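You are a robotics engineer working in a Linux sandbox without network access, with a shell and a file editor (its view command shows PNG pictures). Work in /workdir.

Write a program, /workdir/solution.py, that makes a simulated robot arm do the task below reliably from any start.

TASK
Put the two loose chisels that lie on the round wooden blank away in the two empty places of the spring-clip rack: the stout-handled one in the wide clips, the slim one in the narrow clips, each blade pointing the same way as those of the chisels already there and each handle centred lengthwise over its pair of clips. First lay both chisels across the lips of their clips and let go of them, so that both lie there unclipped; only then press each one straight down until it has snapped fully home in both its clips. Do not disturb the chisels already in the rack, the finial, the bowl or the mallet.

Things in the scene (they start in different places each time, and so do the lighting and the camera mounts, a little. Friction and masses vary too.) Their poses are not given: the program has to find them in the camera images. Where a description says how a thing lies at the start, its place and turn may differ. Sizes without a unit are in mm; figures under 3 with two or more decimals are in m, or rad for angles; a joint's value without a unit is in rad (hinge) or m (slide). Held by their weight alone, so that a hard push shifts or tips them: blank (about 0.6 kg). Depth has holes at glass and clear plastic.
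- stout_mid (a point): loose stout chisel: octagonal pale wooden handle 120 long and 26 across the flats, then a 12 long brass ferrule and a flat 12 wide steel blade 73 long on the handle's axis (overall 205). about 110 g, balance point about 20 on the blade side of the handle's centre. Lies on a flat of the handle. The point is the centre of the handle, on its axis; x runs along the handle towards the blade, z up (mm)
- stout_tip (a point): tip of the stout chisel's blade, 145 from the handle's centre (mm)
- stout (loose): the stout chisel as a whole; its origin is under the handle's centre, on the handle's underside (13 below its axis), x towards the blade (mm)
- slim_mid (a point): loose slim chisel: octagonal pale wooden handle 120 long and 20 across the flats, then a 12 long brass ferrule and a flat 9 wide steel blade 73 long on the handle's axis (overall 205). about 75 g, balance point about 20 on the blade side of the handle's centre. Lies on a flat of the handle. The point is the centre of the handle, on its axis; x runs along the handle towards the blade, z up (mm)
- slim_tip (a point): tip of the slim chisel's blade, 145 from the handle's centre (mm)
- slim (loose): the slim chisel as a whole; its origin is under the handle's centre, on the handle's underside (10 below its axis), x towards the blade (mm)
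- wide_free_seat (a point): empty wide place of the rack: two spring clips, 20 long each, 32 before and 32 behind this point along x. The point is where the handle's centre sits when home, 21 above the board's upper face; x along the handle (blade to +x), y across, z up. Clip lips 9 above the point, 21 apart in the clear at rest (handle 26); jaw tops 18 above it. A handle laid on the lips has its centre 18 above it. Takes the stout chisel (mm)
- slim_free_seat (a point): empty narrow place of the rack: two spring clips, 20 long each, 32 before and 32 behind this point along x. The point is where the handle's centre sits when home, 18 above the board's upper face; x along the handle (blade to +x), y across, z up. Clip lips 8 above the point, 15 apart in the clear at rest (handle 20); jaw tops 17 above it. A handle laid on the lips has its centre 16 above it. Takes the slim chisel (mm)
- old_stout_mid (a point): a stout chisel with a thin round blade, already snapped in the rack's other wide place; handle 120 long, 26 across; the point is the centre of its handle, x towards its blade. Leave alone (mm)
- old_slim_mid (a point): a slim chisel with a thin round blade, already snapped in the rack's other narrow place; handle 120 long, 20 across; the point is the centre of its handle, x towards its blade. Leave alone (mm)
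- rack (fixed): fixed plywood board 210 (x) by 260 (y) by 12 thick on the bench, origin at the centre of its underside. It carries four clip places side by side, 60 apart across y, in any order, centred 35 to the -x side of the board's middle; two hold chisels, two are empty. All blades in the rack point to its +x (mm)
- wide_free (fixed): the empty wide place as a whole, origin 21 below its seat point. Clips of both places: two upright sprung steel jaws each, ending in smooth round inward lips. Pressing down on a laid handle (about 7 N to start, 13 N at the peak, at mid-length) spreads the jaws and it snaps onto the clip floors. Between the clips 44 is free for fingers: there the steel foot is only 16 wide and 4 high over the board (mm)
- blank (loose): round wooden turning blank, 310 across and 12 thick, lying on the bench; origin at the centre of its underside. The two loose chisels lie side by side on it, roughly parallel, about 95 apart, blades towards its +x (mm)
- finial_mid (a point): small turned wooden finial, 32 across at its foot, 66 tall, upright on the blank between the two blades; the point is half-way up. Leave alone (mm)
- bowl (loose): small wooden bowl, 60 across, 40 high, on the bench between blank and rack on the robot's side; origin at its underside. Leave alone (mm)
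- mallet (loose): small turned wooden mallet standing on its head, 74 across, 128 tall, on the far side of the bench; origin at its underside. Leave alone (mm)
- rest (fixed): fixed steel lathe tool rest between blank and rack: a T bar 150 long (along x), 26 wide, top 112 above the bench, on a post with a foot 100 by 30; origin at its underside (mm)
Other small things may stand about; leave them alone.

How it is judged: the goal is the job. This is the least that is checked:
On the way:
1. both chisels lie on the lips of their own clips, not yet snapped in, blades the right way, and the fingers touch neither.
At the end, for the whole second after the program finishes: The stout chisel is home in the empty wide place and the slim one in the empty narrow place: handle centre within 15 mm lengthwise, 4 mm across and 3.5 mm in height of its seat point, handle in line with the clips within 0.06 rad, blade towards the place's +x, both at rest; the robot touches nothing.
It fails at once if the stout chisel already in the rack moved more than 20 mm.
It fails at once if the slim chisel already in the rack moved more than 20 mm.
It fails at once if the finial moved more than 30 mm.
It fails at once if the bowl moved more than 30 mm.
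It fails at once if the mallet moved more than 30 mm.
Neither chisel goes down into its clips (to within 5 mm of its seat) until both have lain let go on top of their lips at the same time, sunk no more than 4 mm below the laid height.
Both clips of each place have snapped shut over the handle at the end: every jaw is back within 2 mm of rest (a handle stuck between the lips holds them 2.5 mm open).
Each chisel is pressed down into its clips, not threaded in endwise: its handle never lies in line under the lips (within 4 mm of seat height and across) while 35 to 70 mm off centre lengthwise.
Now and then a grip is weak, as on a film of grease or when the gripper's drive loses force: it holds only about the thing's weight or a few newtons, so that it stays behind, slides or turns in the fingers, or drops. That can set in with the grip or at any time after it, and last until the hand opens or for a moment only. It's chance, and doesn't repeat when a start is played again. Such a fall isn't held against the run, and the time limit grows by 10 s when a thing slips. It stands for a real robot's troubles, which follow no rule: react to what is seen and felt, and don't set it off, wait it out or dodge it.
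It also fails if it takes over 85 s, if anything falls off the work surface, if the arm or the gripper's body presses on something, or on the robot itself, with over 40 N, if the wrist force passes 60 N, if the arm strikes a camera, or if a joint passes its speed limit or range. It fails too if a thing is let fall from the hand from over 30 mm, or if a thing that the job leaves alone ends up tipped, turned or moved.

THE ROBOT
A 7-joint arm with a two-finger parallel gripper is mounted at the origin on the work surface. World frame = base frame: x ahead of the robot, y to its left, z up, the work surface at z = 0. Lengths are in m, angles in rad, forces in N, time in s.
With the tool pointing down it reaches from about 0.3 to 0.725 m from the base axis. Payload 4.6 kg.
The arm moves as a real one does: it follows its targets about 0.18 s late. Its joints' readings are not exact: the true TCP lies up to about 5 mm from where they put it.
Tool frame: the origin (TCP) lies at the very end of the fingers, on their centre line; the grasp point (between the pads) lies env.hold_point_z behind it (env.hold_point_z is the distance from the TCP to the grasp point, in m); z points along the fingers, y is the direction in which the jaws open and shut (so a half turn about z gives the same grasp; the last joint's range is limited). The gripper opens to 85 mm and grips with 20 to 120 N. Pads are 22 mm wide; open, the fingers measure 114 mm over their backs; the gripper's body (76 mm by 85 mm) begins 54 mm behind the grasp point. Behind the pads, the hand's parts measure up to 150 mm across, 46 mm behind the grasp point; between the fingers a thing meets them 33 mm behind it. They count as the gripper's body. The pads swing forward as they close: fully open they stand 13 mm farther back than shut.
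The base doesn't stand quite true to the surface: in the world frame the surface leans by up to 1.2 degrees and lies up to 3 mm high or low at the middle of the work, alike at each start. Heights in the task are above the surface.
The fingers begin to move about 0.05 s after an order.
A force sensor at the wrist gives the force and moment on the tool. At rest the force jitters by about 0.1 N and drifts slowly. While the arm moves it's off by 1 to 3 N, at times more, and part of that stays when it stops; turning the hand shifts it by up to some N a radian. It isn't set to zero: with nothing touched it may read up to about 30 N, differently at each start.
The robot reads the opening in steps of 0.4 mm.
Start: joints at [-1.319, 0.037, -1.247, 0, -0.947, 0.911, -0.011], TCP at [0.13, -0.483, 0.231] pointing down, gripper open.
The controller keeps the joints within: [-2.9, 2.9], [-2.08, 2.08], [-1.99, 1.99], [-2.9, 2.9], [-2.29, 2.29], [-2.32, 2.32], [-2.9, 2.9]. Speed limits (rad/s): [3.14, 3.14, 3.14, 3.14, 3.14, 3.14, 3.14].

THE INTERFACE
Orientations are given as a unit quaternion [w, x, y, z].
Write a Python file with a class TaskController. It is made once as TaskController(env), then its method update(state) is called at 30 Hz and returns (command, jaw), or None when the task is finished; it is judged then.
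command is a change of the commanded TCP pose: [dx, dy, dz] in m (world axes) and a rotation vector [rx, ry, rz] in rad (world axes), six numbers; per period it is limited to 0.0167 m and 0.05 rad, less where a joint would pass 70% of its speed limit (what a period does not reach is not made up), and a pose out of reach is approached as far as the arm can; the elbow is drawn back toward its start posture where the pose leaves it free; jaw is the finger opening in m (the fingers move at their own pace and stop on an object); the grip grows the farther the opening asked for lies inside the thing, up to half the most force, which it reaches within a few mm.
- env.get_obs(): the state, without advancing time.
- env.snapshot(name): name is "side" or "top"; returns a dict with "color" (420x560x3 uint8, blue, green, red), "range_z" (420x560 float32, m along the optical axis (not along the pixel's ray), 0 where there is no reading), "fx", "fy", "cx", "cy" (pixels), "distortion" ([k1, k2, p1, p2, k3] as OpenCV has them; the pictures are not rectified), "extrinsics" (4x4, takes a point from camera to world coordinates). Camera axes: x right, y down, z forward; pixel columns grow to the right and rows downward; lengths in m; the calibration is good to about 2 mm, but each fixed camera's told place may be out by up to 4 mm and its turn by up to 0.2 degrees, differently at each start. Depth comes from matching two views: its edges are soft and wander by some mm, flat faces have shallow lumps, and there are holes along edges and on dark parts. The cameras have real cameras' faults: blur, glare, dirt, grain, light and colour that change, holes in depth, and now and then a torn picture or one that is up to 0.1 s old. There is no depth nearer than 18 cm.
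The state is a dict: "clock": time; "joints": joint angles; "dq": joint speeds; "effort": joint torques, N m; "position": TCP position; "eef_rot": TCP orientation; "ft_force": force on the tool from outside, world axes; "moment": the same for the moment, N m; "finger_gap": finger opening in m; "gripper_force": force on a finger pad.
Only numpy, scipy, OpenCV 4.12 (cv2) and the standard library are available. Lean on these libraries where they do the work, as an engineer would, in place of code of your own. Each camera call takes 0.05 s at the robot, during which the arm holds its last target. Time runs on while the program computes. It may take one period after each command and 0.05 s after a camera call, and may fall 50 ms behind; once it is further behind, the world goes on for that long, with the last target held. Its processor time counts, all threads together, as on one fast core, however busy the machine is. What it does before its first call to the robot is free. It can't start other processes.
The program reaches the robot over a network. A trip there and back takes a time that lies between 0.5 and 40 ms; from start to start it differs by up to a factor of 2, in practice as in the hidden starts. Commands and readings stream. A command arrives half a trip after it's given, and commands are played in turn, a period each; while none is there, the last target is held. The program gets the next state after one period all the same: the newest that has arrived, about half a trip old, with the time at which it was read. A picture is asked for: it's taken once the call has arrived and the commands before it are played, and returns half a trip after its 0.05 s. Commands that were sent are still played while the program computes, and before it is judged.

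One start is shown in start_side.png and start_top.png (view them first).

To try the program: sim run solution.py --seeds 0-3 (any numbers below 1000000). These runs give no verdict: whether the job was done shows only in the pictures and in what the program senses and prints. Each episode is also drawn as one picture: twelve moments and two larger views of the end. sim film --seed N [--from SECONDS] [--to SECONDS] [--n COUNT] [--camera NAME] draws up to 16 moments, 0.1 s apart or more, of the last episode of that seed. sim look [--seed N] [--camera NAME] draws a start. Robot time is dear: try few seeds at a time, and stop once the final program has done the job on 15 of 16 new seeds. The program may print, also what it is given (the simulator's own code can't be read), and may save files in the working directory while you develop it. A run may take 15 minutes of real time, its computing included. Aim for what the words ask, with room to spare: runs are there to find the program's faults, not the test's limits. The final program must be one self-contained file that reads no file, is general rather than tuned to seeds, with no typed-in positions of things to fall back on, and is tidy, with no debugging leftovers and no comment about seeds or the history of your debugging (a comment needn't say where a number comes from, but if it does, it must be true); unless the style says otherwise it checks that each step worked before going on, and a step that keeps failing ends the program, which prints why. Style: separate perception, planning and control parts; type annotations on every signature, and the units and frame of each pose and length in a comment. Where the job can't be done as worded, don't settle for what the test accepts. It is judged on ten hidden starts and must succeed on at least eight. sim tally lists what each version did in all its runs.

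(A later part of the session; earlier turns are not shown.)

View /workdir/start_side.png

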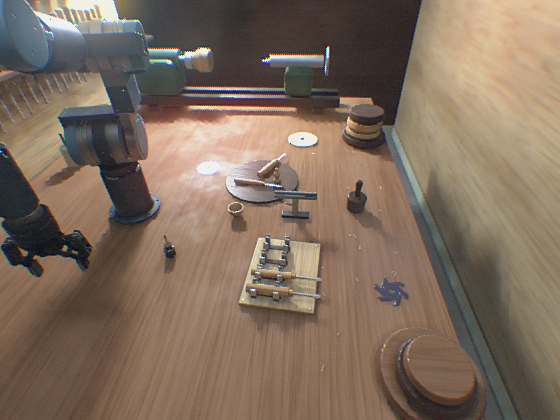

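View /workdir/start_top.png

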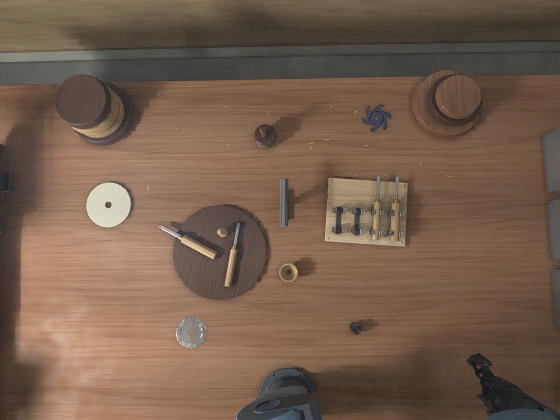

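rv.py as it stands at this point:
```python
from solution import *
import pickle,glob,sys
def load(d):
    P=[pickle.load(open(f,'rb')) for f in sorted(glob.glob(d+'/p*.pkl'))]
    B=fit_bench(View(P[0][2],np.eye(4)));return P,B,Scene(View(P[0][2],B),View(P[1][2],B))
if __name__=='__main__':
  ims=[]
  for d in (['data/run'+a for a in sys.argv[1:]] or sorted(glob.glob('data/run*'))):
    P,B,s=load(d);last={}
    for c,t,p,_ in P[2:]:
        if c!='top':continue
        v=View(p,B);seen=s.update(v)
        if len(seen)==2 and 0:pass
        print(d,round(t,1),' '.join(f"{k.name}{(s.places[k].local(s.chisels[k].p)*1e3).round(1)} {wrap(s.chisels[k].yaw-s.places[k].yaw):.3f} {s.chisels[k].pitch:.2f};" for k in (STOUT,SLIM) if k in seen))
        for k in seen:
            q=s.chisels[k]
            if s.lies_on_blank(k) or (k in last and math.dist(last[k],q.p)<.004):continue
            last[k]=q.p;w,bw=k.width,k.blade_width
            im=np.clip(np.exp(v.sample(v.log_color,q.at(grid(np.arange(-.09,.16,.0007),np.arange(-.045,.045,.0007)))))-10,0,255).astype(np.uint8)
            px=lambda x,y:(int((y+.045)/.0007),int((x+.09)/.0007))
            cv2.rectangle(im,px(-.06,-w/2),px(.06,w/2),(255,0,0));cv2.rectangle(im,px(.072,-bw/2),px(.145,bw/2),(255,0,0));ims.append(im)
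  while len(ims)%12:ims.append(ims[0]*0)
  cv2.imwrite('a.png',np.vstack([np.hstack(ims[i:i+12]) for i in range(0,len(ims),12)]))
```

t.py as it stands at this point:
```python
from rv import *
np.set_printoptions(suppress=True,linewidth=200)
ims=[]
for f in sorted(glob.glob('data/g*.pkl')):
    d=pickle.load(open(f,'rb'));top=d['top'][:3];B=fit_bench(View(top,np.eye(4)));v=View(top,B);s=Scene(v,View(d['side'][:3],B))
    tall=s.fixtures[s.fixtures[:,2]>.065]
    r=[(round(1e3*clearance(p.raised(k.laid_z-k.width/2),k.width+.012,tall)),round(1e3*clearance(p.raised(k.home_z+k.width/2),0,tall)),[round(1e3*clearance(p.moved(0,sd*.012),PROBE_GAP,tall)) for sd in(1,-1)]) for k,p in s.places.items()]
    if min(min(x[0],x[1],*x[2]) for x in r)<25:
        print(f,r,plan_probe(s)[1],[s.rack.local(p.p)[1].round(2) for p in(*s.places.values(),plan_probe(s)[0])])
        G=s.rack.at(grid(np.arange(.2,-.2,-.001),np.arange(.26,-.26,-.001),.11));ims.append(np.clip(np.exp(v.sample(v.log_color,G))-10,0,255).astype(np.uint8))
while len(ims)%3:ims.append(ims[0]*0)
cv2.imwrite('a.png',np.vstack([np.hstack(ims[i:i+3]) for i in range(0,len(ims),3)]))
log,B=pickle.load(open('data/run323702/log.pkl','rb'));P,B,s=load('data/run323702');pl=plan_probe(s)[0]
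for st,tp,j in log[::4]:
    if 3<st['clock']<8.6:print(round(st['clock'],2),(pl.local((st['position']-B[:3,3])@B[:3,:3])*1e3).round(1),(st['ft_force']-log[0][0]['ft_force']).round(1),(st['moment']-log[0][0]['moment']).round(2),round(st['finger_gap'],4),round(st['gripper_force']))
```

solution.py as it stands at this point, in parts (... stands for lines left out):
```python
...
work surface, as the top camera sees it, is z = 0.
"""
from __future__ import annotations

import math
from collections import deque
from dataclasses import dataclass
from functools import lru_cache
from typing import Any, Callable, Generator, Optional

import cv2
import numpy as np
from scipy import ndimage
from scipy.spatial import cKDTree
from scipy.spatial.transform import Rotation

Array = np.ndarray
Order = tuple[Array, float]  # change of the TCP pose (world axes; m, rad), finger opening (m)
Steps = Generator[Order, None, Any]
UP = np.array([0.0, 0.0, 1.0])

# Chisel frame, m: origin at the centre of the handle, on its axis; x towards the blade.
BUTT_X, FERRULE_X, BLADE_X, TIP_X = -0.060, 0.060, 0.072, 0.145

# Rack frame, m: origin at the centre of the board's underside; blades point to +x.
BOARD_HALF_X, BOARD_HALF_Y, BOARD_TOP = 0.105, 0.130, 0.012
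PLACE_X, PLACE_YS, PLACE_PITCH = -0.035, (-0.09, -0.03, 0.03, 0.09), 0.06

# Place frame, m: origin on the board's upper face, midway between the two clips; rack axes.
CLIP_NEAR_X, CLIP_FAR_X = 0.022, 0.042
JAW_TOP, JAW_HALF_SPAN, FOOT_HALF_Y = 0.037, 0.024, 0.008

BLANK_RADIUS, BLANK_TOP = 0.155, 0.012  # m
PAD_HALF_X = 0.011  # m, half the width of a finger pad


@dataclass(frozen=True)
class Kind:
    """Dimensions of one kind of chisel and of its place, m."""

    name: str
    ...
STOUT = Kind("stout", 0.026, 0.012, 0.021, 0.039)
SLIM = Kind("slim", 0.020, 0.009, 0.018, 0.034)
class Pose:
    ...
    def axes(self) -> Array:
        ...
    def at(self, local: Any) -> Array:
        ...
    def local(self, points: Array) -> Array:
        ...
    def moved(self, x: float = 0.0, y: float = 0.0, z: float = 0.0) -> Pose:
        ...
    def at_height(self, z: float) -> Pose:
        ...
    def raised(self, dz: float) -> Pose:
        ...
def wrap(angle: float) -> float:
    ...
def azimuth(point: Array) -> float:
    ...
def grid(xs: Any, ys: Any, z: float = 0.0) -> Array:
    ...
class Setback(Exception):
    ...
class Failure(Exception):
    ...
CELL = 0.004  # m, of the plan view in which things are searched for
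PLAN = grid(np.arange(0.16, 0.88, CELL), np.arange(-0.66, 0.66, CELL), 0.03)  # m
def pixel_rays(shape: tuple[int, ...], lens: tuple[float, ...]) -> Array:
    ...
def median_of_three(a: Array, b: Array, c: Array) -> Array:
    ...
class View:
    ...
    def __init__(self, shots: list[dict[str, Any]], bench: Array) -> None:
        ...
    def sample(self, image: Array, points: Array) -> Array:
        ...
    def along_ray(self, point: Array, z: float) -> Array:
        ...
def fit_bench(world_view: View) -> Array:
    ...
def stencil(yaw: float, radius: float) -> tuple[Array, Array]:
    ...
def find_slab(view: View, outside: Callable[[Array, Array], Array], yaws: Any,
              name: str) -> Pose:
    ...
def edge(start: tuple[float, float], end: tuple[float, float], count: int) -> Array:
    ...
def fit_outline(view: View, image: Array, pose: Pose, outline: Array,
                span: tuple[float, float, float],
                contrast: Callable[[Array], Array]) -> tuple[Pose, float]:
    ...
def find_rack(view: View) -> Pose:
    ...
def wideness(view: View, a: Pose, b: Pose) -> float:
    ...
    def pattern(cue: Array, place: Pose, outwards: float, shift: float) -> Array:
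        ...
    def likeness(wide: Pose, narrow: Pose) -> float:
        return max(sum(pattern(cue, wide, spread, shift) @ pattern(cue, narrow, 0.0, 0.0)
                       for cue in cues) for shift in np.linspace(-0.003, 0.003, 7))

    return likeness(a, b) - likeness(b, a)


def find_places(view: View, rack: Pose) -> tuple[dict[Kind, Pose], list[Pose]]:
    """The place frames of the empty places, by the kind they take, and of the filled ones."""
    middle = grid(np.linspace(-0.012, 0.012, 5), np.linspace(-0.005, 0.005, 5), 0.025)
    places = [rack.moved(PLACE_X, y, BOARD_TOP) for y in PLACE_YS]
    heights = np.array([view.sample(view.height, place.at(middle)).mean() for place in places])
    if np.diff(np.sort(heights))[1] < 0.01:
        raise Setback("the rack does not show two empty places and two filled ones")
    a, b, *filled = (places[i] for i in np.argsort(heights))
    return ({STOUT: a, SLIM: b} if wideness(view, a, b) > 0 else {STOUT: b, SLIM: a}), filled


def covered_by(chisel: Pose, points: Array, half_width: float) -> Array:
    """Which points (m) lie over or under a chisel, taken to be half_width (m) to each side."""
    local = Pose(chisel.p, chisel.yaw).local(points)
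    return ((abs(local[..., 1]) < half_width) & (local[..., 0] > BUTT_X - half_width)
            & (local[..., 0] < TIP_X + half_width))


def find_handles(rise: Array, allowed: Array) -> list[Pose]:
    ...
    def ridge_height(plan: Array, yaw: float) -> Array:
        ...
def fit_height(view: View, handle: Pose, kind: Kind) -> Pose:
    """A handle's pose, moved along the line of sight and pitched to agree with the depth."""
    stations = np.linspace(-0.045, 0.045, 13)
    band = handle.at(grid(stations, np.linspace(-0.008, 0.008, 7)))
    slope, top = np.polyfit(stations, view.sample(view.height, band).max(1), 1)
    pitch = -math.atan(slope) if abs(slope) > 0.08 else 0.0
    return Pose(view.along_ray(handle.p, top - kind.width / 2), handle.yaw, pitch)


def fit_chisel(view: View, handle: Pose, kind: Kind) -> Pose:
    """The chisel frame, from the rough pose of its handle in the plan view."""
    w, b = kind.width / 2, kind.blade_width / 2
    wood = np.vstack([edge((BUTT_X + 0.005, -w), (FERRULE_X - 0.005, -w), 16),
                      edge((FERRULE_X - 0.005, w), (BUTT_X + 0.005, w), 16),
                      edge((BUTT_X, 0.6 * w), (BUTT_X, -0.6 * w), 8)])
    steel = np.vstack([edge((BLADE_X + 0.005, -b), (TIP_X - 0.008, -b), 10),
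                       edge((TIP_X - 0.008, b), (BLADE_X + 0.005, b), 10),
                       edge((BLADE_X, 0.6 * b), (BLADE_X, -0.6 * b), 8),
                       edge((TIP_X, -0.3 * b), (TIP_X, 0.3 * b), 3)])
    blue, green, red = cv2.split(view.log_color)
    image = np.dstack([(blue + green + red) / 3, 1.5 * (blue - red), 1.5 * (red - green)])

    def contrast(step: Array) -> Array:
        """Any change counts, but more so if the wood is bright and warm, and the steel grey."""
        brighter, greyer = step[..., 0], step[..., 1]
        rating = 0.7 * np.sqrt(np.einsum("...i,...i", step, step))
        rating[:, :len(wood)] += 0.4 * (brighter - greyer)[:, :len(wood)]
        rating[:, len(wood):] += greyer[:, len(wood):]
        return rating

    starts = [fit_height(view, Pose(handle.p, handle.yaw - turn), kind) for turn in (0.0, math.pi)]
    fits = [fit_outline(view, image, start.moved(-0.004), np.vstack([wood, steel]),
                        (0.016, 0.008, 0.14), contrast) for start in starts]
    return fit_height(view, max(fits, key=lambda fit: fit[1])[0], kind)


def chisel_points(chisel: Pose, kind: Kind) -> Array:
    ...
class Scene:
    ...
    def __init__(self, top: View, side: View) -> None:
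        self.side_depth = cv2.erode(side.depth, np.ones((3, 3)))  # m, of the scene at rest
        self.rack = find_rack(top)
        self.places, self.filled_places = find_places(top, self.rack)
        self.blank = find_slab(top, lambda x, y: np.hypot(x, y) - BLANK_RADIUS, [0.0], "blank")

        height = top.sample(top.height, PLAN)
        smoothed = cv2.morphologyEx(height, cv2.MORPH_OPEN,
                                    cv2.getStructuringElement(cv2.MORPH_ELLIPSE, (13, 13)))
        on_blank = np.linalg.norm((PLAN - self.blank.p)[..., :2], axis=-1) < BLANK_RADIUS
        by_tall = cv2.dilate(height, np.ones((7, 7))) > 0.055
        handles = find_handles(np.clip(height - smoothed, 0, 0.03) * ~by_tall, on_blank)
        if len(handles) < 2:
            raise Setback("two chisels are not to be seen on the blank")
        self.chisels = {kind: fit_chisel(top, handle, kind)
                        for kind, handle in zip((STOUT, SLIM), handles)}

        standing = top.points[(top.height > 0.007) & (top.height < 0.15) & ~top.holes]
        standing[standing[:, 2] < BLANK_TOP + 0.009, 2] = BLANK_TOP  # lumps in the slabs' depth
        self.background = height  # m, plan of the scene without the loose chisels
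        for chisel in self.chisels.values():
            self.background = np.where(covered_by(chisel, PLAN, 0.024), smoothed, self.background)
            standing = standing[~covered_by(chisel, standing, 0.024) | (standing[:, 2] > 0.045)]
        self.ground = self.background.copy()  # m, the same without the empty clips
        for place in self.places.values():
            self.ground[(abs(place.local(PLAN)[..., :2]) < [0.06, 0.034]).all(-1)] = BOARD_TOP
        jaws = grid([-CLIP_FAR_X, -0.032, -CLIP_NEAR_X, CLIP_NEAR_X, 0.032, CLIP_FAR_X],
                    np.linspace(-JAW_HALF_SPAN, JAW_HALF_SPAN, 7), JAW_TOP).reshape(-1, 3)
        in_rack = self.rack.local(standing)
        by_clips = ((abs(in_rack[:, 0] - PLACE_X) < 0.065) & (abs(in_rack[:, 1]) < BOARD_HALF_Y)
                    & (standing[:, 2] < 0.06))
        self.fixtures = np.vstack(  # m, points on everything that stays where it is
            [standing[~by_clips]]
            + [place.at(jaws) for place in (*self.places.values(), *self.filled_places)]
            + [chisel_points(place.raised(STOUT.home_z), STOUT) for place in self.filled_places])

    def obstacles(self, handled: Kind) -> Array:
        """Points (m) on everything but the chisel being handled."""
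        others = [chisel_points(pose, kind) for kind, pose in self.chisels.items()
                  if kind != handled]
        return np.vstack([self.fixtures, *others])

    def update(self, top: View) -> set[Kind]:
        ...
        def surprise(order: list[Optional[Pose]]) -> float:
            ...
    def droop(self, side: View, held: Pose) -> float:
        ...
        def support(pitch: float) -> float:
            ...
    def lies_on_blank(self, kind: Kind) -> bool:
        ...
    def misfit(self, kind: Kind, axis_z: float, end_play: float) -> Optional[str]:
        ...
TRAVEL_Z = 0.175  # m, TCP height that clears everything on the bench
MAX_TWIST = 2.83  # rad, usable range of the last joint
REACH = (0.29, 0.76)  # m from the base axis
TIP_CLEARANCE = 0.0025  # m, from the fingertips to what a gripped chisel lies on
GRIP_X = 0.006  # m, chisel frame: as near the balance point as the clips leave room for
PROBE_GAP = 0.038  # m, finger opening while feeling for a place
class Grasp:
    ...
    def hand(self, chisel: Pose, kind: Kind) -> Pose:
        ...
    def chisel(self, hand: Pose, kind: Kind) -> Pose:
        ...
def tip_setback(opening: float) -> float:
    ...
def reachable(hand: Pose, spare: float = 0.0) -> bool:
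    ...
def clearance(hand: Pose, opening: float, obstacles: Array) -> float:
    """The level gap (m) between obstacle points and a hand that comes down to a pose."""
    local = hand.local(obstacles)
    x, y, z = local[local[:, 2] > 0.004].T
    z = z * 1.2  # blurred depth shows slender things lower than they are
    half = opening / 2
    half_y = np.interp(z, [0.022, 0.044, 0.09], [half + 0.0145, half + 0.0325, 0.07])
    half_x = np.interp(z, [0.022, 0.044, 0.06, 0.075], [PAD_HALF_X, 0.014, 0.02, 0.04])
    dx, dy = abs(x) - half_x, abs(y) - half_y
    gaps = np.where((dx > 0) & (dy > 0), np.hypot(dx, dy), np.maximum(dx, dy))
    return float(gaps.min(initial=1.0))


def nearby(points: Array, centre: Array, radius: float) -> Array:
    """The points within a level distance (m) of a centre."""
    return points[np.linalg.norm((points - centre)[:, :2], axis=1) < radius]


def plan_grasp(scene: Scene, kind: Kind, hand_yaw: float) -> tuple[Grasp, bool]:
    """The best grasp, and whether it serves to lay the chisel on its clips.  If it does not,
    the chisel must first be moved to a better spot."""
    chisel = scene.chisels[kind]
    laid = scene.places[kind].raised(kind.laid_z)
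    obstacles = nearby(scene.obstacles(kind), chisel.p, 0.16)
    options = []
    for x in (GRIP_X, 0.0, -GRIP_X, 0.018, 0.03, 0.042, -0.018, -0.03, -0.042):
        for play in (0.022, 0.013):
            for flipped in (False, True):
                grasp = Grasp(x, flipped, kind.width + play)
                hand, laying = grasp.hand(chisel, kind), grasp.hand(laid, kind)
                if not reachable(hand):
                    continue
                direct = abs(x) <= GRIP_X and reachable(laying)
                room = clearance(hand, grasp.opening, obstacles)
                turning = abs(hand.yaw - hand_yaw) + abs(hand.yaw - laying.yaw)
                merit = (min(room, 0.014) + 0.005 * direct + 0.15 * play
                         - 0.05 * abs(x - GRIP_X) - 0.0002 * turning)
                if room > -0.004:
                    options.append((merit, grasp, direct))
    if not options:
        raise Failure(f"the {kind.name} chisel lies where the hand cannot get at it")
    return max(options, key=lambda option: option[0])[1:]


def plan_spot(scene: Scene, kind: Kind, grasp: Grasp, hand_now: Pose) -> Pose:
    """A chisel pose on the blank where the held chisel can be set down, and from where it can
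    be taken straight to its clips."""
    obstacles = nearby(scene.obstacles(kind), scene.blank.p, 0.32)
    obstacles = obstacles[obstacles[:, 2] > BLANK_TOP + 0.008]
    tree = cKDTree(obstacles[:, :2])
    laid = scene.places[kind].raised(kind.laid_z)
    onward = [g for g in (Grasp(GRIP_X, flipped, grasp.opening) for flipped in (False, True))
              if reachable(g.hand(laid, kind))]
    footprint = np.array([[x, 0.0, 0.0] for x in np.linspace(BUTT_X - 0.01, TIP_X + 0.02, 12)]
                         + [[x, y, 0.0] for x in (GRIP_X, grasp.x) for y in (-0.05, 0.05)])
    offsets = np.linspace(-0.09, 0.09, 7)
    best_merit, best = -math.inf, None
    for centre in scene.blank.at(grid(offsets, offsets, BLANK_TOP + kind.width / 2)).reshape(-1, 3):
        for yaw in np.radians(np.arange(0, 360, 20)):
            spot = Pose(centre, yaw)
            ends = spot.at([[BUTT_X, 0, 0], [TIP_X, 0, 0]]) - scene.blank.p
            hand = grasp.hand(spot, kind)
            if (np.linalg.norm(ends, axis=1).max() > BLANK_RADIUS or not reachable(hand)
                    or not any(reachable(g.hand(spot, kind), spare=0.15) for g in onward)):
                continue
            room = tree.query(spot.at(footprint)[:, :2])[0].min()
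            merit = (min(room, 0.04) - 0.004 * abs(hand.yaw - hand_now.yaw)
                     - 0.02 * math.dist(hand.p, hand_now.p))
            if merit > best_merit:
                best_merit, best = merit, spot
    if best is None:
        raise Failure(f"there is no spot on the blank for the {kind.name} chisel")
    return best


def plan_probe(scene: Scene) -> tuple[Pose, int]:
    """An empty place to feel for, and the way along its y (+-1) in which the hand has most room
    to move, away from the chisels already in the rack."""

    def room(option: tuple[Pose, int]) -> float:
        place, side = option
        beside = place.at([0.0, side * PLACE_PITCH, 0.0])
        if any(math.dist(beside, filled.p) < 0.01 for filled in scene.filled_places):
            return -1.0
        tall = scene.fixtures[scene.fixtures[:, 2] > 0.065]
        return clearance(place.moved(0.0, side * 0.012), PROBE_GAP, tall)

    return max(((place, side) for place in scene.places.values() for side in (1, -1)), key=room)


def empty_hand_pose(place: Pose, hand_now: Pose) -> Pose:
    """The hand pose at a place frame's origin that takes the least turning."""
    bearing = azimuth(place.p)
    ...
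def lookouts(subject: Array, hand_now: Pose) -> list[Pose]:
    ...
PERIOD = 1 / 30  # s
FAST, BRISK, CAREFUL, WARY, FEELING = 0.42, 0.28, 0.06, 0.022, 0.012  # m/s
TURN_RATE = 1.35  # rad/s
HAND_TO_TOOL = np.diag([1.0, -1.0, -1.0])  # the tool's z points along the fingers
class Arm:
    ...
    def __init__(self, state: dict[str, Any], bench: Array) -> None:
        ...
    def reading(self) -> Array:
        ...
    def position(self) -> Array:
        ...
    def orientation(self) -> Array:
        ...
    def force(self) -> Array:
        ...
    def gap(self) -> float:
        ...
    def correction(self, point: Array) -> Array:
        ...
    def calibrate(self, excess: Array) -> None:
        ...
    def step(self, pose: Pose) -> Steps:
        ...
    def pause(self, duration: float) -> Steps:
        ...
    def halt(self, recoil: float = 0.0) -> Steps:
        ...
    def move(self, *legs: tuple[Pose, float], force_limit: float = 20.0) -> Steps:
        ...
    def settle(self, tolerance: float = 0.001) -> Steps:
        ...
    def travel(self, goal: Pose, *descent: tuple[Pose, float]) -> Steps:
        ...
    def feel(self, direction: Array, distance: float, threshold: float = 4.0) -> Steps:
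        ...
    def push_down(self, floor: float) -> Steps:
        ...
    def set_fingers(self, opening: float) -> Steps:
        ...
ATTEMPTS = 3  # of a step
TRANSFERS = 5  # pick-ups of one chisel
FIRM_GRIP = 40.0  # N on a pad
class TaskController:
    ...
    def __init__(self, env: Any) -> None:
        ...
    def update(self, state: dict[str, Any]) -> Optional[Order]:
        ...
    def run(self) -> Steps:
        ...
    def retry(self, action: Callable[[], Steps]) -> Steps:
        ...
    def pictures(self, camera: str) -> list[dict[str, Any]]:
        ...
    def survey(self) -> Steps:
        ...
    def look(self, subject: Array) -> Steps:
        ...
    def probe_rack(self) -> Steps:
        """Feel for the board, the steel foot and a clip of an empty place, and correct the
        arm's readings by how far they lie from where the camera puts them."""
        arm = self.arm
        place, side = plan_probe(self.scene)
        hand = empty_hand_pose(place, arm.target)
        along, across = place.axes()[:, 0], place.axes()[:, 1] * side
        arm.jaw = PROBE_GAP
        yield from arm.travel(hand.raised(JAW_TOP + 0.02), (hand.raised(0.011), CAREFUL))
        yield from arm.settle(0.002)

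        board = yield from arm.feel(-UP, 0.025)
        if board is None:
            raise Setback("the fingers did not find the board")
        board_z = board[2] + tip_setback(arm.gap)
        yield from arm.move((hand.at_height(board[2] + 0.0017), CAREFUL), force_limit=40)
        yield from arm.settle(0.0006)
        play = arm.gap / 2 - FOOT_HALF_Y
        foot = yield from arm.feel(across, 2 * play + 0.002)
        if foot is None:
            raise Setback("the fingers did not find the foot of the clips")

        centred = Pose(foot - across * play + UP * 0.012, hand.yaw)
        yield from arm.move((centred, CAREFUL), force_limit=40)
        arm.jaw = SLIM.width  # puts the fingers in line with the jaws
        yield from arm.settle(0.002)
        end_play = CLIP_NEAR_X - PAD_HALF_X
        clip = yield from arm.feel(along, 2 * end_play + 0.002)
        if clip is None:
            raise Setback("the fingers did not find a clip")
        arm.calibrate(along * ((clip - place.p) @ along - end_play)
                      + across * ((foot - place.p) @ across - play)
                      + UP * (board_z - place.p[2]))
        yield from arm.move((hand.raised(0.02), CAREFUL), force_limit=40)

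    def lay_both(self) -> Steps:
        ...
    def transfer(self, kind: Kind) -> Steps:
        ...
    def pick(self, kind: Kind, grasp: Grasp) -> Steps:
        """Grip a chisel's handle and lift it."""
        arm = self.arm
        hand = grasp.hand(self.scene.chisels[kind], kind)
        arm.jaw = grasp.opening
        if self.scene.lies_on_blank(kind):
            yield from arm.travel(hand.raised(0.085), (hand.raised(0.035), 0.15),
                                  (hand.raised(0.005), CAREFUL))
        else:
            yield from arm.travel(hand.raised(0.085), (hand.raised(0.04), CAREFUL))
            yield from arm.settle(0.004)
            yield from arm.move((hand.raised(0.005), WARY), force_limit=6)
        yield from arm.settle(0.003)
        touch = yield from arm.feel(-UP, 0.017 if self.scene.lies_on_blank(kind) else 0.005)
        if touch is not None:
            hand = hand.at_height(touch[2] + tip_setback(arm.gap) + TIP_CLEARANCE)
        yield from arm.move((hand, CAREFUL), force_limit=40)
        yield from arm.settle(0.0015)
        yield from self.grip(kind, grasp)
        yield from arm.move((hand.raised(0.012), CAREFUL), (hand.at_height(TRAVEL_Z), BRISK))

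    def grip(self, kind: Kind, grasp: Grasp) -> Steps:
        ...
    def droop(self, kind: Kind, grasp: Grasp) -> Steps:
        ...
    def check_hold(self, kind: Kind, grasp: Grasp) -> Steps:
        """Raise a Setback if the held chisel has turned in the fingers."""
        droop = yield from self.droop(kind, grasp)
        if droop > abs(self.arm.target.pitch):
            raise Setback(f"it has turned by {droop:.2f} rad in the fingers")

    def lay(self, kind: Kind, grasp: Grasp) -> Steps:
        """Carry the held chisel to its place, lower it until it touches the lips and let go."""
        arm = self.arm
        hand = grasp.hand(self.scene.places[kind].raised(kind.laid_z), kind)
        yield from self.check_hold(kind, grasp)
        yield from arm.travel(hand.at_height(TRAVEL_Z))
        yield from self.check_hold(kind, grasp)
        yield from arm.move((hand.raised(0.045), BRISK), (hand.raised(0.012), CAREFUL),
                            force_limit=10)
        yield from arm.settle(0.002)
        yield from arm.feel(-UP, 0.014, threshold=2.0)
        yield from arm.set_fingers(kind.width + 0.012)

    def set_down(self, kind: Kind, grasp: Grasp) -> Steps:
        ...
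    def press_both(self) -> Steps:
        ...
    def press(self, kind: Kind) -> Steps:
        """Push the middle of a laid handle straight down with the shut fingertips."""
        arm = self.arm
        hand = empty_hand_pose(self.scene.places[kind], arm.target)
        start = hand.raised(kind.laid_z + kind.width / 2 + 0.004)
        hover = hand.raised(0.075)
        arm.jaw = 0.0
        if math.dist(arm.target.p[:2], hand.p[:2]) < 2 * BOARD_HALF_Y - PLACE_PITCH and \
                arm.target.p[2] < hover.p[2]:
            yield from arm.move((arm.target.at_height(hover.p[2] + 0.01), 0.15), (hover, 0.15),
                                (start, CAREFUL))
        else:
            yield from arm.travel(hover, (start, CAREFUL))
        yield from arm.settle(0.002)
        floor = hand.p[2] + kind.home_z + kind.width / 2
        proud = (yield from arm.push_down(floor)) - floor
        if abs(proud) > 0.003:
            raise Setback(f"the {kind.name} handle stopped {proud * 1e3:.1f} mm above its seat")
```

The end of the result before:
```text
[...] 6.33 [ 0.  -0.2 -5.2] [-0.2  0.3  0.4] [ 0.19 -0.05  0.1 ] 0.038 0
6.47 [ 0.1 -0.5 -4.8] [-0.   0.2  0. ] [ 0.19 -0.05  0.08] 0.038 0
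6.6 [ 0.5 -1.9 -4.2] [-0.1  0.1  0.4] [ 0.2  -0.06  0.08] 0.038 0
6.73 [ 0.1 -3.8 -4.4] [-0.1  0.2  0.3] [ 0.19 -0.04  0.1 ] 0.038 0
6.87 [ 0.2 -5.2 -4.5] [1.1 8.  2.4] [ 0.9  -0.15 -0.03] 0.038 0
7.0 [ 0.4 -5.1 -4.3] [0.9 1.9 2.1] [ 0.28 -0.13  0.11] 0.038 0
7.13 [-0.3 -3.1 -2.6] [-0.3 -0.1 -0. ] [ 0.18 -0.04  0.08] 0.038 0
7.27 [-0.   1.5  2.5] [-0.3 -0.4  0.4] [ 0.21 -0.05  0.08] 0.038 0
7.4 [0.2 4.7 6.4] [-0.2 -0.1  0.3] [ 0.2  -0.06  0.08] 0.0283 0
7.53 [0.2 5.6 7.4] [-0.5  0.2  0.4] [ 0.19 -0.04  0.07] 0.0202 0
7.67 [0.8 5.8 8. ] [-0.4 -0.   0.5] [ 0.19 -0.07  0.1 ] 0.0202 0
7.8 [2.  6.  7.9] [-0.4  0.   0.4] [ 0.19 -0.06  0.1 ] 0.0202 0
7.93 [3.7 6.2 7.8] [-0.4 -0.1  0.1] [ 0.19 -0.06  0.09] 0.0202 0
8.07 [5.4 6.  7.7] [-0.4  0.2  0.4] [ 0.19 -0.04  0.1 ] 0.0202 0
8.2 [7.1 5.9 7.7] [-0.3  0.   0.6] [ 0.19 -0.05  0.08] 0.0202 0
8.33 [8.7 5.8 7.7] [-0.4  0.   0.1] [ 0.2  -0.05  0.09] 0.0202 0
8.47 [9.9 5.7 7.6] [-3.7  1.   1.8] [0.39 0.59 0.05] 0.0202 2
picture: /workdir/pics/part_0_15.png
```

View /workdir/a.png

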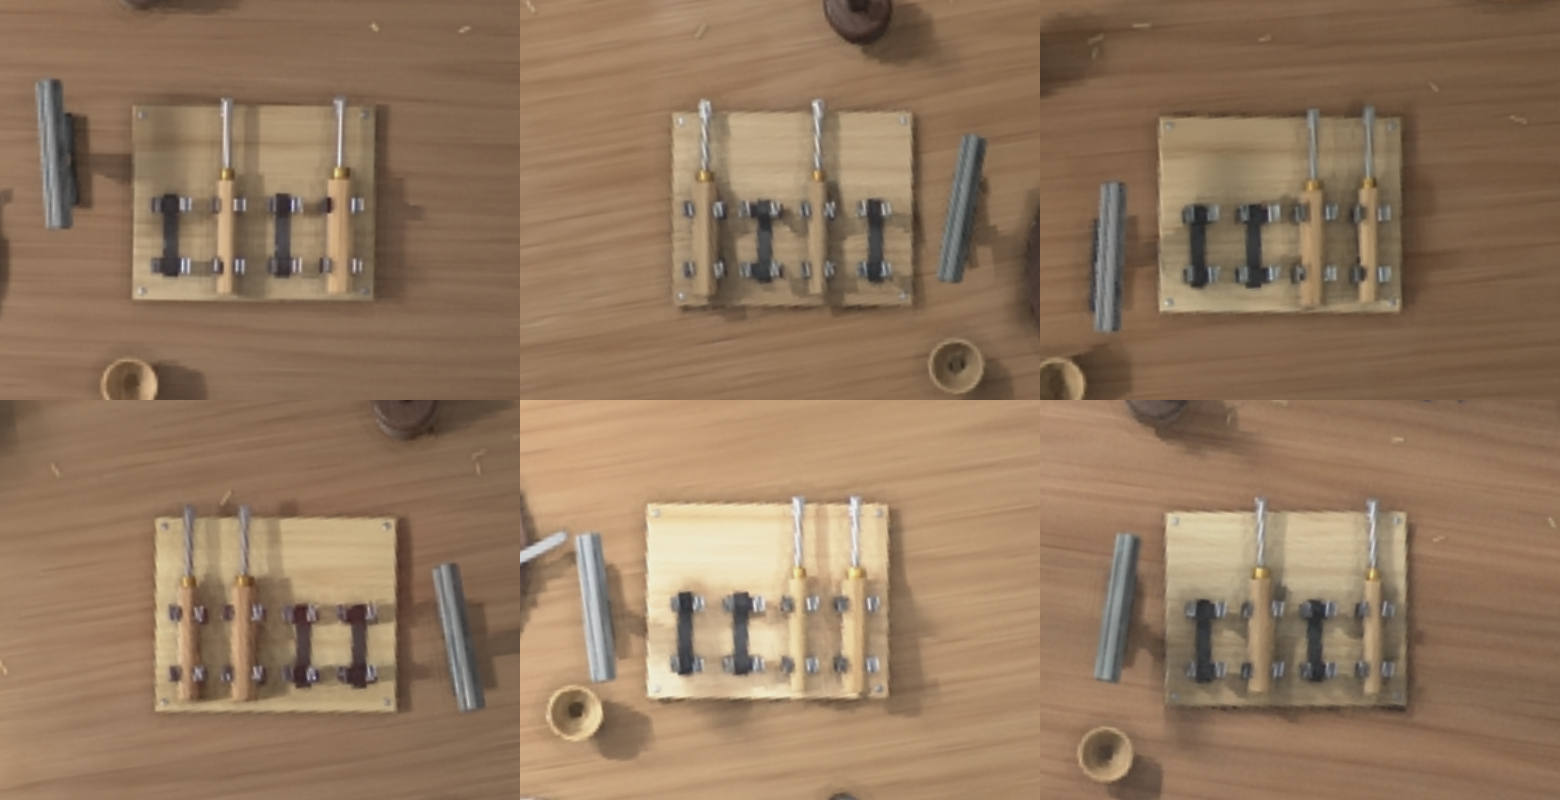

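```bash
cd /workdir; cat > e7.py <<'E'
exec(open('ed.py').read())
sub('''(BLADE_X, -0.6 * b), 8),
                       edge((TIP_X, -0.3 * b), (TIP_X, 0.3 * b), 3)])''','''(BLADE_X, -0.6 * b), 6)])''')
sub("if abs(slope) > 0.08","if abs(slope) > 0.12")
sub("tuple[dict[Kind, Pose], list[Pose]]:\n    \"\"\"The place frames of the empty places, by the kind they take, and of the filled ones.","tuple[dict[Kind, Pose], dict[Kind, Pose]]:\n    \"\"\"The place frames of the empty places and of the filled ones, by the kind they take.")
rep("    a, b, *filled =","def covered_by",'''    a, b, lower, higher = (places[i] for i in np.argsort(heights))
    wide, narrow = (a, b) if wideness(view, a, b) > 0 else (b, a)
    return {STOUT: wide, SLIM: narrow}, {STOUT: higher, SLIM: lower}


''')
rep("            + [place.at(jaws)","    def obstacles",'''            + [place.at(jaws) for place in (*self.places.values(), *self.filled_places.values())]
            + [chisel_points(place.raised(kind.home_z), kind)
               for kind, place in self.filled_places.items()])

''')
rep('    """An empty place to feel for',"    return max(((place, side)",'''    """An empty place to feel for, and the way along its y (+-1) in which the hand has most room
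    to move until a finger meets the foot of the clips."""
    tall = scene.fixtures[scene.fixtures[:, 2] > 0.065]
    play = PROBE_GAP / 2 - FOOT_HALF_Y

    def room(option: tuple[Pose, int]) -> float:
        place, side = option
        hand = place.moved(0.0, side * play)
        gaps = [math.dist(hand.p, filled.p) - kind.width / 2 - PROBE_GAP / 2 - FINGER_THICKNESS
                for kind, filled in scene.filled_places.items()]
        return min(clearance(hand, PROBE_GAP, tall) - 0.005, *gaps)

''')
sub("PLACE_X, PLACE_YS, PLACE_PITCH = -0.035, (-0.09, -0.03, 0.03, 0.09), 0.06","PLACE_X, PLACE_YS = -0.035, (-0.09, -0.03, 0.03, 0.09)")
sub("PAD_HALF_X = 0.011  # m, half the width of a finger pad\n","PAD_HALF_X, FINGER_THICKNESS = 0.011, 0.0145  # m\n")
sub("[half + 0.0145, half + 0.0325, 0.07]","[half + FINGER_THICKNESS, half + 0.0325, 0.07]")
sub("(hand.raised(0.011), CAREFUL))","(hand.raised(0.015), CAREFUL))")
sub("arm.feel(-UP, 0.025)","arm.feel(-UP, 0.034)")
rep("        if math.dist(arm.target.p[:2], hand.p[:2]) < 2","            yield from arm.move((arm.target.at_height(hover",'''        if arm.target.p[2] < hover.p[2]:  # still down at the rack
''')
open('solution.py','w').write(s)
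E
python3 e7.py
cat > h_pivot.py <<'E'
_U=TaskController
class TaskController(_U):
    n=0;t0=None;was=False;d=None;k=0;fin=set()
    def update(s,st):
        if s.arm.holding and not s.was:s.n+=1;s.t0=st['clock'];s.d=-.0003;s.k=0
        s.was=s.arm.holding
        if s.was and s.n in PLANS and s.n not in s.fin and st['clock']-s.t0>PLANS[s.n]:
            if st['gripper_force']<1.6:s.k+=1
            elif s.k==0:s.d+=.00001
            if s.k>14 or s.d>.001:s.fin.add(s.n);print('harness',s.d,st['gripper_force'])
            return np.zeros(6),s.arm.jaw+.010+s.d
        return super().update(st)
PLANS={1:1.0,3:3.0}
E
python3 mkdev.py h_pivot.py; sim run dev.py --seeds 15,21
```

```text
seed 15: ran (66.18 s, 1.21 s of it while the program computed)
  peaks (forces smoothed over 0.04 s; joint_speed as a share of its limit): {'wrist_N': 31.45, 'joint_speed': 0.33}
  printed:
    /workdir/data/run323702
    9.6 calibrate [-0.8, 3.4, -5.1]
    harness 6.000000000000014e-05 0.0
    17.3 pick stout x=0.006 flip=False open=0.048 gap=0.0256 f=0 room=18
    Setback with the stout chisel: the chisel slipped out of the fingers.
    18.9 update slim[-81.6, -321.8, 9.8] -0.817 0.00; stout[-75.1, -358.7, 13.3] -0.648 0.00;
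    Picking up again: the stout chisel is off by -75 mm lengthwise, -359 mm across, -26 mm in height and -0.65 rad.
    24.6 pick stout x=0.006 flip=False open=0.048 gap=0.0244 f=59 room=13
    29.3 lay dz=0.1
    31.4 update slim[-81.4, -321.7, 9.7] -0.820 0.00; stout[2.0, 1.3, 38.3] -0.003 0.00;
    36.4 pick slim x=0.006 flip=False open=0.042 gap=0.0182 f=59 room=63
    harness 6.000000000000014e-05 0.0
    Setback with the slim chisel: the chisel slipped out of the fingers.
    41.8 update slim[-8.5, 9.6, 32.3] 0.374 0.00; stout[2.1, 1.1, 37.2] 0.000 0.00;
    Picking up again: the slim chisel is off by -9 mm lengthwise, 10 mm across, -2 mm in height and 0.37 rad.
    48.4 pick slim x=0.006 flip=False open=0.042 gap=0.0182 f=61 room=-2
    52.6 lay dz=-0.6
    54.5 update slim[0.5, 1.2, 31.0] -0.006 0.00; stout[2.1, 1.4, 37.4] -0.003 0.00;
    58.9 push_down -0.5
    62.5 push_down -0.4
    64.5 update slim[-1.4, 1.1, 16.0] -0.003 0.00; stout[2.0, 1.7, 19.4] -0.006 0.00;
    Done: both chisels are home.
seed 21: ran (49.29 s, 0.9 s of it while the program computed)
  peaks (forces smoothed over 0.04 s; joint_speed as a share of its limit): {'wrist_N': 29.74, 'joint_speed': 0.6}
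  printed:
    /workdir/data/run892680
    9.3 calibrate [-7.9, -2.8, -6.2]
    harness -3.999999999999986e-05 1.0366132639073555
    17.5 pick slim x=0.006 flip=False open=0.042 gap=0.0190 f=33 room=21
    22.8 lay dz=3.2
    24.9 update stout[-72.2, -672.5, 12.3] -1.635 0.00; slim[4.0, 1.0, 31.8] -0.005 0.00;
    30.0 pick stout x=0.006 flip=False open=0.048 gap=0.0244 f=59 room=26
    35.4 lay dz=0.3
    37.6 update stout[2.1, 0.1, 38.0] -0.008 0.00; slim[4.0, 0.9, 32.2] -0.005 0.00;
    42.0 push_down -0.4
    45.6 push_down -0.0
    47.6 update stout[3.3, -2.2, 20.0] 0.014 0.00; slim[4.9, 1.7, 17.1] -0.014 0.00;
    Done: both chisels are home.
seed 15 drawn, picture: /workdir/pics/film_60_15.png
seed 21 drawn, picture: /workdir/pics/film_60_21.png
2 run
```

```bash
cd /workdir; cat > h_pivot.py <<'E'
_U=TaskController
class TaskController(_U):
    n=0;t0=None;was=False;picks=0
    def pick(s,kind,grasp):
        s.picks+=1
        if s.picks in PLANS:s.scene.chisels[kind]=s.scene.chisels[kind].moved(-.018)
        return super().pick(kind,grasp)
    def update(s,st):
        r=super().update(st)
        if s.arm.holding and not s.was:s.n+=1;s.t0=st['clock']
        s.was=s.arm.holding
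        if r is not None and s.was and s.n in PLANS:
            t=st['clock']-s.t0;a,b,d=PLANS[s.n]
            if a<t<b:return r[0],s.arm.jaw+.010+d
        return r
PLANS={1:(.3,1.3,-.00012),3:(1.8,3.0,-.00012)}
E
python3 mkdev.py h_pivot.py; sim run dev.py --seeds 22,23
```

```text
seed 22: stopped at 85.00 s: out of time (85.0 s, 1.32 s of it while the program computed)
  peaks (forces smoothed over 0.04 s; joint_speed as a share of its limit): {'wrist_N': 28.05, 'joint_speed': 0.39}
  printed:
    /workdir/data/run604459
    9.3 calibrate [3.2, 2.1, -7.2]
    15.3 pick stout x=0.006 flip=False open=0.048 gap=0.0260 f=9 room=58
    19.8 lay dz=0.5
    21.8 update stout[17.0, -0.5, 37.5] -0.000 0.00;
    Picking up again: the stout chisel is off by 17 mm lengthwise, -0 mm across, -2 mm in height and -0.00 rad.
    28.3 pick stout x=-0.018 flip=False open=0.039 gap=0.0248 f=59 room=10
    35.0 update stout[-52.5, 307.3, 12.8] -0.062 0.00; slim[-64.6, 400.8, 8.7] 0.442 0.00;
    Picking up again: the stout chisel is off by -53 mm lengthwise, 307 mm across, -26 mm in height and -0.06 rad.
    40.6 pick stout x=0.006 flip=False open=0.048 gap=0.0244 f=59 room=89
    45.1 lay dz=0.5
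    47.0 update stout[16.9, -0.4, 38.1] -0.000 0.00;
    Picking up again: the stout chisel is off by 17 mm lengthwise, -0 mm across, -1 mm in height and -0.00 rad.
    53.6 pick stout x=-0.018 flip=False open=0.039 gap=0.0244 f=59 room=10
    60.1 update stout[-52.5, 307.3, 13.2] -0.062 0.00; slim[-64.4, 400.6, 9.5] 0.443 0.00;
    Picking up again: the stout chisel is off by -53 mm lengthwise, 307 mm across, -26 mm in height and -0.06 rad.
    65.8 pick stout x=0.006 flip=False open=0.048 gap=0.0244 f=59 room=97
    70.3 lay dz=0.5
    72.3 update stout[-0.6, -0.7, 37.0] 0.003 0.00;
    77.3 pick slim x=0.006 flip=False open=0.042 gap=0.0182 f=59 room=52
    82.1 lay dz=-0.0
    84.0 update stout[-0.6, -0.3, 38.0] -0.000 0.00; slim[-0.4, -0.7, 34.2] 0.003 0.00;
seed 23: ran (95.5 s, 1.56 s of it while the program computed)
  peaks (forces smoothed over 0.04 s; joint_speed as a share of its limit): {'wrist_N': 27.67, 'joint_speed': 0.39}
  printed:
    /workdir/data/run1901215
    8.8 calibrate [-3.9, 3.2, -3.8]
    14.8 pick slim x=0.006 flip=True open=0.042 gap=0.0198 f=3 room=18
    21.3 lay dz=0.3
    23.1 update slim[27.8, 1.2, 36.2] 0.012 0.31; stout[86.0, -397.0, 13.4] -0.857 0.00;
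    Picking up again: the slim chisel is off by 28 mm lengthwise, 1 mm across, 2 mm in height and 0.01 rad.
    29.6 pick slim x=0.042 flip=True open=0.042 gap=0.0182 f=59 room=17
    29.8 droop 0.35
    36.9 update slim[126.2, -232.6, 9.6] -0.530 0.00; stout[85.9, -396.9, 11.9] -0.857 0.00;
    Picking up again: the slim chisel is off by 126 mm lengthwise, -233 mm across, -24 mm in height and -0.53 rad.
    42.4 pick slim x=0.006 flip=True open=0.042 gap=0.0182 f=59 room=40
    46.8 lay dz=1.1
    48.6 update slim[19.8, 1.9, 32.8] 0.003 0.00; stout[86.1, -396.9, 13.5] -0.857 0.00;
    Picking up again: the slim chisel is off by 20 mm lengthwise, 2 mm across, -1 mm in height and 0.00 rad.
    55.1 pick slim x=-0.018 flip=True open=0.042 gap=0.0182 f=59 room=9
    61.5 update slim[156.3, -227.9, 10.5] -0.549 0.00; stout[86.0, -397.1, 12.1] -0.857 0.00;
    Picking up again: the slim chisel is off by 156 mm lengthwise, -228 mm across, -24 mm in height and -0.55 rad.
    67.2 pick slim x=0.006 flip=True open=0.042 gap=0.0182 f=62 room=70
    71.5 lay dz=3.4
    73.2 update slim[2.2, 1.7, 32.9] 0.003 0.00; stout[86.1, -396.9, 12.9] -0.857 0.00;
    78.3 pick stout x=0.006 flip=True open=0.048 gap=0.0244 f=59 room=54
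    83.0 lay dz=0.5
    84.9 update slim[2.2, 2.0, 32.0] 0.003 0.00; stout[1.5, 0.6, 42.4] 0.003 0.00;
    88.8 push_down -0.6
    92.0 push_down -0.5
    93.8 update slim[2.8, 2.4, 16.6] -0.000 0.00; stout[1.8, 8.0, 23.9] -0.065 0.00;
    Stopped: after pressing, the stout chisel is off by 2 mm lengthwise, 8 mm across, 3 mm in height and -0.07 rad.
seed 22 drawn, picture: /workdir/pics/film_62_22.png
seed 23 drawn, picture: /workdir/pics/film_62_23.png
2 run
```

```bash
cd /workdir; cat > e8.py <<'E'
exec(open('ed.py').read())
rep('def plan_grasp','def plan_spot','''def plan_laying(scene: Scene, kind: Kind, grasp: Grasp) -> Pose:
    """The hand pose that lays a chisel on its lips, as well centred as the fingers' room between
    the clips allows."""
    off_centre = float(np.clip(grasp.x, -GRIP_X, GRIP_X)) - grasp.x
    return grasp.hand(scene.places[kind].moved(off_centre, 0.0, kind.laid_z), kind)


def plan_grasp(scene: Scene, kind: Kind, hand_yaw: float) -> tuple[Grasp, bool]:
    """The best grasp, and whether it serves to lay the chisel on its clips.  If it does not,
    the chisel must first be moved to a better spot."""
    chisel = scene.chisels[kind]
    obstacles = nearby(scene.obstacles(kind), chisel.p, 0.16)
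    if scene.misfit(kind, kind.laid_z, 0.025) is None:  # on its lips, and only to be centred
        off_centre = scene.places[kind].local(chisel.p)[0]
        direct_xs = [float(np.clip(off_centre / 2, -GRIP_X, GRIP_X)) - off_centre]
        ample_room = 0.003
    else:
        direct_xs, ample_room = [GRIP_X, 0.0, -GRIP_X], 0.014
    options = []
    for x, play, flipped in product((*direct_xs, 0.018, 0.03, 0.042, -0.018, -0.03, -0.042),
                                    (0.022, 0.013), (False, True)):
        grasp = Grasp(x, flipped, kind.width + play)
        hand, laying = grasp.hand(chisel, kind), plan_laying(scene, kind, grasp)
        room = clearance(hand, grasp.opening, obstacles)
        if reachable(hand) and room > -0.004:
            direct = x in direct_xs and reachable(laying)
            turning = abs(hand.yaw - hand_yaw) + abs(hand.yaw - laying.yaw)
            merit = (min(room, ample_room) + 0.005 * direct + 0.15 * play
                     - 0.05 * abs(x - GRIP_X) - 0.0002 * turning)
            options.append((merit, grasp, direct))
    if not options:
        raise Failure(f"the {kind.name} chisel lies where the hand cannot get at it")
    return max(options, key=lambda option: option[0])[1:]


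''')
sub("from functools import lru_cache\n","from functools import lru_cache\nfrom itertools import product\n")
sub('''    laid = scene.places[kind].raised(kind.laid_z)
    onward''','''    onward''')
sub("if reachable(g.hand(laid, kind))]","if reachable(plan_laying(scene, kind, g))]")
sub("hand = grasp.hand(self.scene.places[kind].raised(kind.laid_z), kind)","hand = plan_laying(self.scene, kind, grasp)")
sub("        yield from arm.move((hand.raised(0.012), CAREFUL), (hand.at_height(TRAVEL_Z), BRISK))",'''        level = Pose(hand.p, hand.yaw).at_height(TRAVEL_Z)
        yield from arm.move((hand.raised(0.012), CAREFUL), (level, BRISK))''')
sub("if droop > abs(self.arm.target.pitch):","if droop > 0:")
open('solution.py','w').write(s)
E
python3 e8.py; cat > t.py <<'E'
from rv import *
import solution,re,inspect
src=inspect.getsource(fit_chisel)
cases=[];f=solution.fit_chisel
def rec(v,h,k):
    q=f(v,h,k);cases.append((v,h,k,q));return q
data=[]
for d in sorted(glob.glob('data/run*')):
    P,B,s=load(d);solution.fit_chisel=rec;last={}
    for c,t,p,_ in P[2:]:
        if c=='top':
            cases.clear();s.update(View(p,B))
            for v,h,k,q in cases:
                l=s.places[k].local(q.p)
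                if abs(l[0])<.02 and abs(l[1])<.009 and abs(wrap(q.yaw-s.places[k].yaw))<.15 and not(k in last and abs(last[k]-l[2])<.008):data.append((v,h,k,s.places[k],l[0]));last[k]=l[2]
    solution.fit_chisel=f
print(len(data))
V={'base':src,
'tanh':src.replace("        return rating","        return np.tanh(rating/.5)"),
'tanh.3':src.replace("        return rating","        return np.tanh(rating/.3)"),
'lum.5':src.replace("red) / 3,","red) / 6,"),
'lum.5tanh':src.replace("red) / 3,","red) / 6,").replace("        return rating","        return np.tanh(rating/.5)"),
'lum.5tanh rg':src.replace("red) / 3,","red) / 6,").replace("        return rating","        return np.tanh(rating/.5)").replace("(brighter - greyer)","(brighter - greyer+2*step[...,2])"),
'lum.5 signed':src.replace("red) / 3,","red) / 6,").replace("        return rating","        return np.tanh(rating/.5)").replace("0.7 * np.sqrt","0.35 * np.sqrt").replace("(brighter - greyer)","(brighter - greyer+step[...,2])"),
}
for n,c in V.items():
    ns=dict(vars(solution));exec(c,ns);E=[]
    for v,h,k,pl,x0 in data:
        q=ns['fit_chisel'](v,h,k);l=pl.local(q.p);E.append([(l[0]-x0)*1e3,l[1]*1e3,wrap(q.yaw-pl.yaw)*100])
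    E=abs(np.array(E));print(n,E.mean(0).round(2),np.sort(E,0)[-3:].T.round(1).tolist())
E
python3 t.py
```

```text
66
base [0.   1.1  0.72] [[0.0, 0.0, 0.0], [2.4, 6.1, 8.0], [2.2, 5.3, 6.5]]
tanh [0.84 1.05 0.64] [[5.3, 6.8, 7.9], [2.3, 2.4, 9.4], [2.0, 2.2, 8.1]]
tanh.3 [1.4  1.1  0.79] [[7.2, 7.5, 9.9], [2.3, 3.0, 9.3], [2.0, 2.5, 8.7]]
lum.5 [0.57 1.07 0.73] [[1.4, 8.9, 9.3], [2.5, 2.5, 3.5], [1.9, 3.4, 3.4]]
lum.5tanh [0.74 1.05 0.66] [[2.5, 2.8, 8.6], [2.4, 2.5, 2.5], [1.9, 2.0, 3.4]]
lum.5tanh rg [1.01 1.19 0.8 ] [[3.0, 5.7, 7.9], [2.5, 2.5, 2.9], [2.0, 2.6, 3.7]]
lum.5 signed [0.73 1.1  0.75] [[2.5, 7.5, 8.9], [2.5, 2.5, 2.9], [2.2, 2.3, 3.7]]
```

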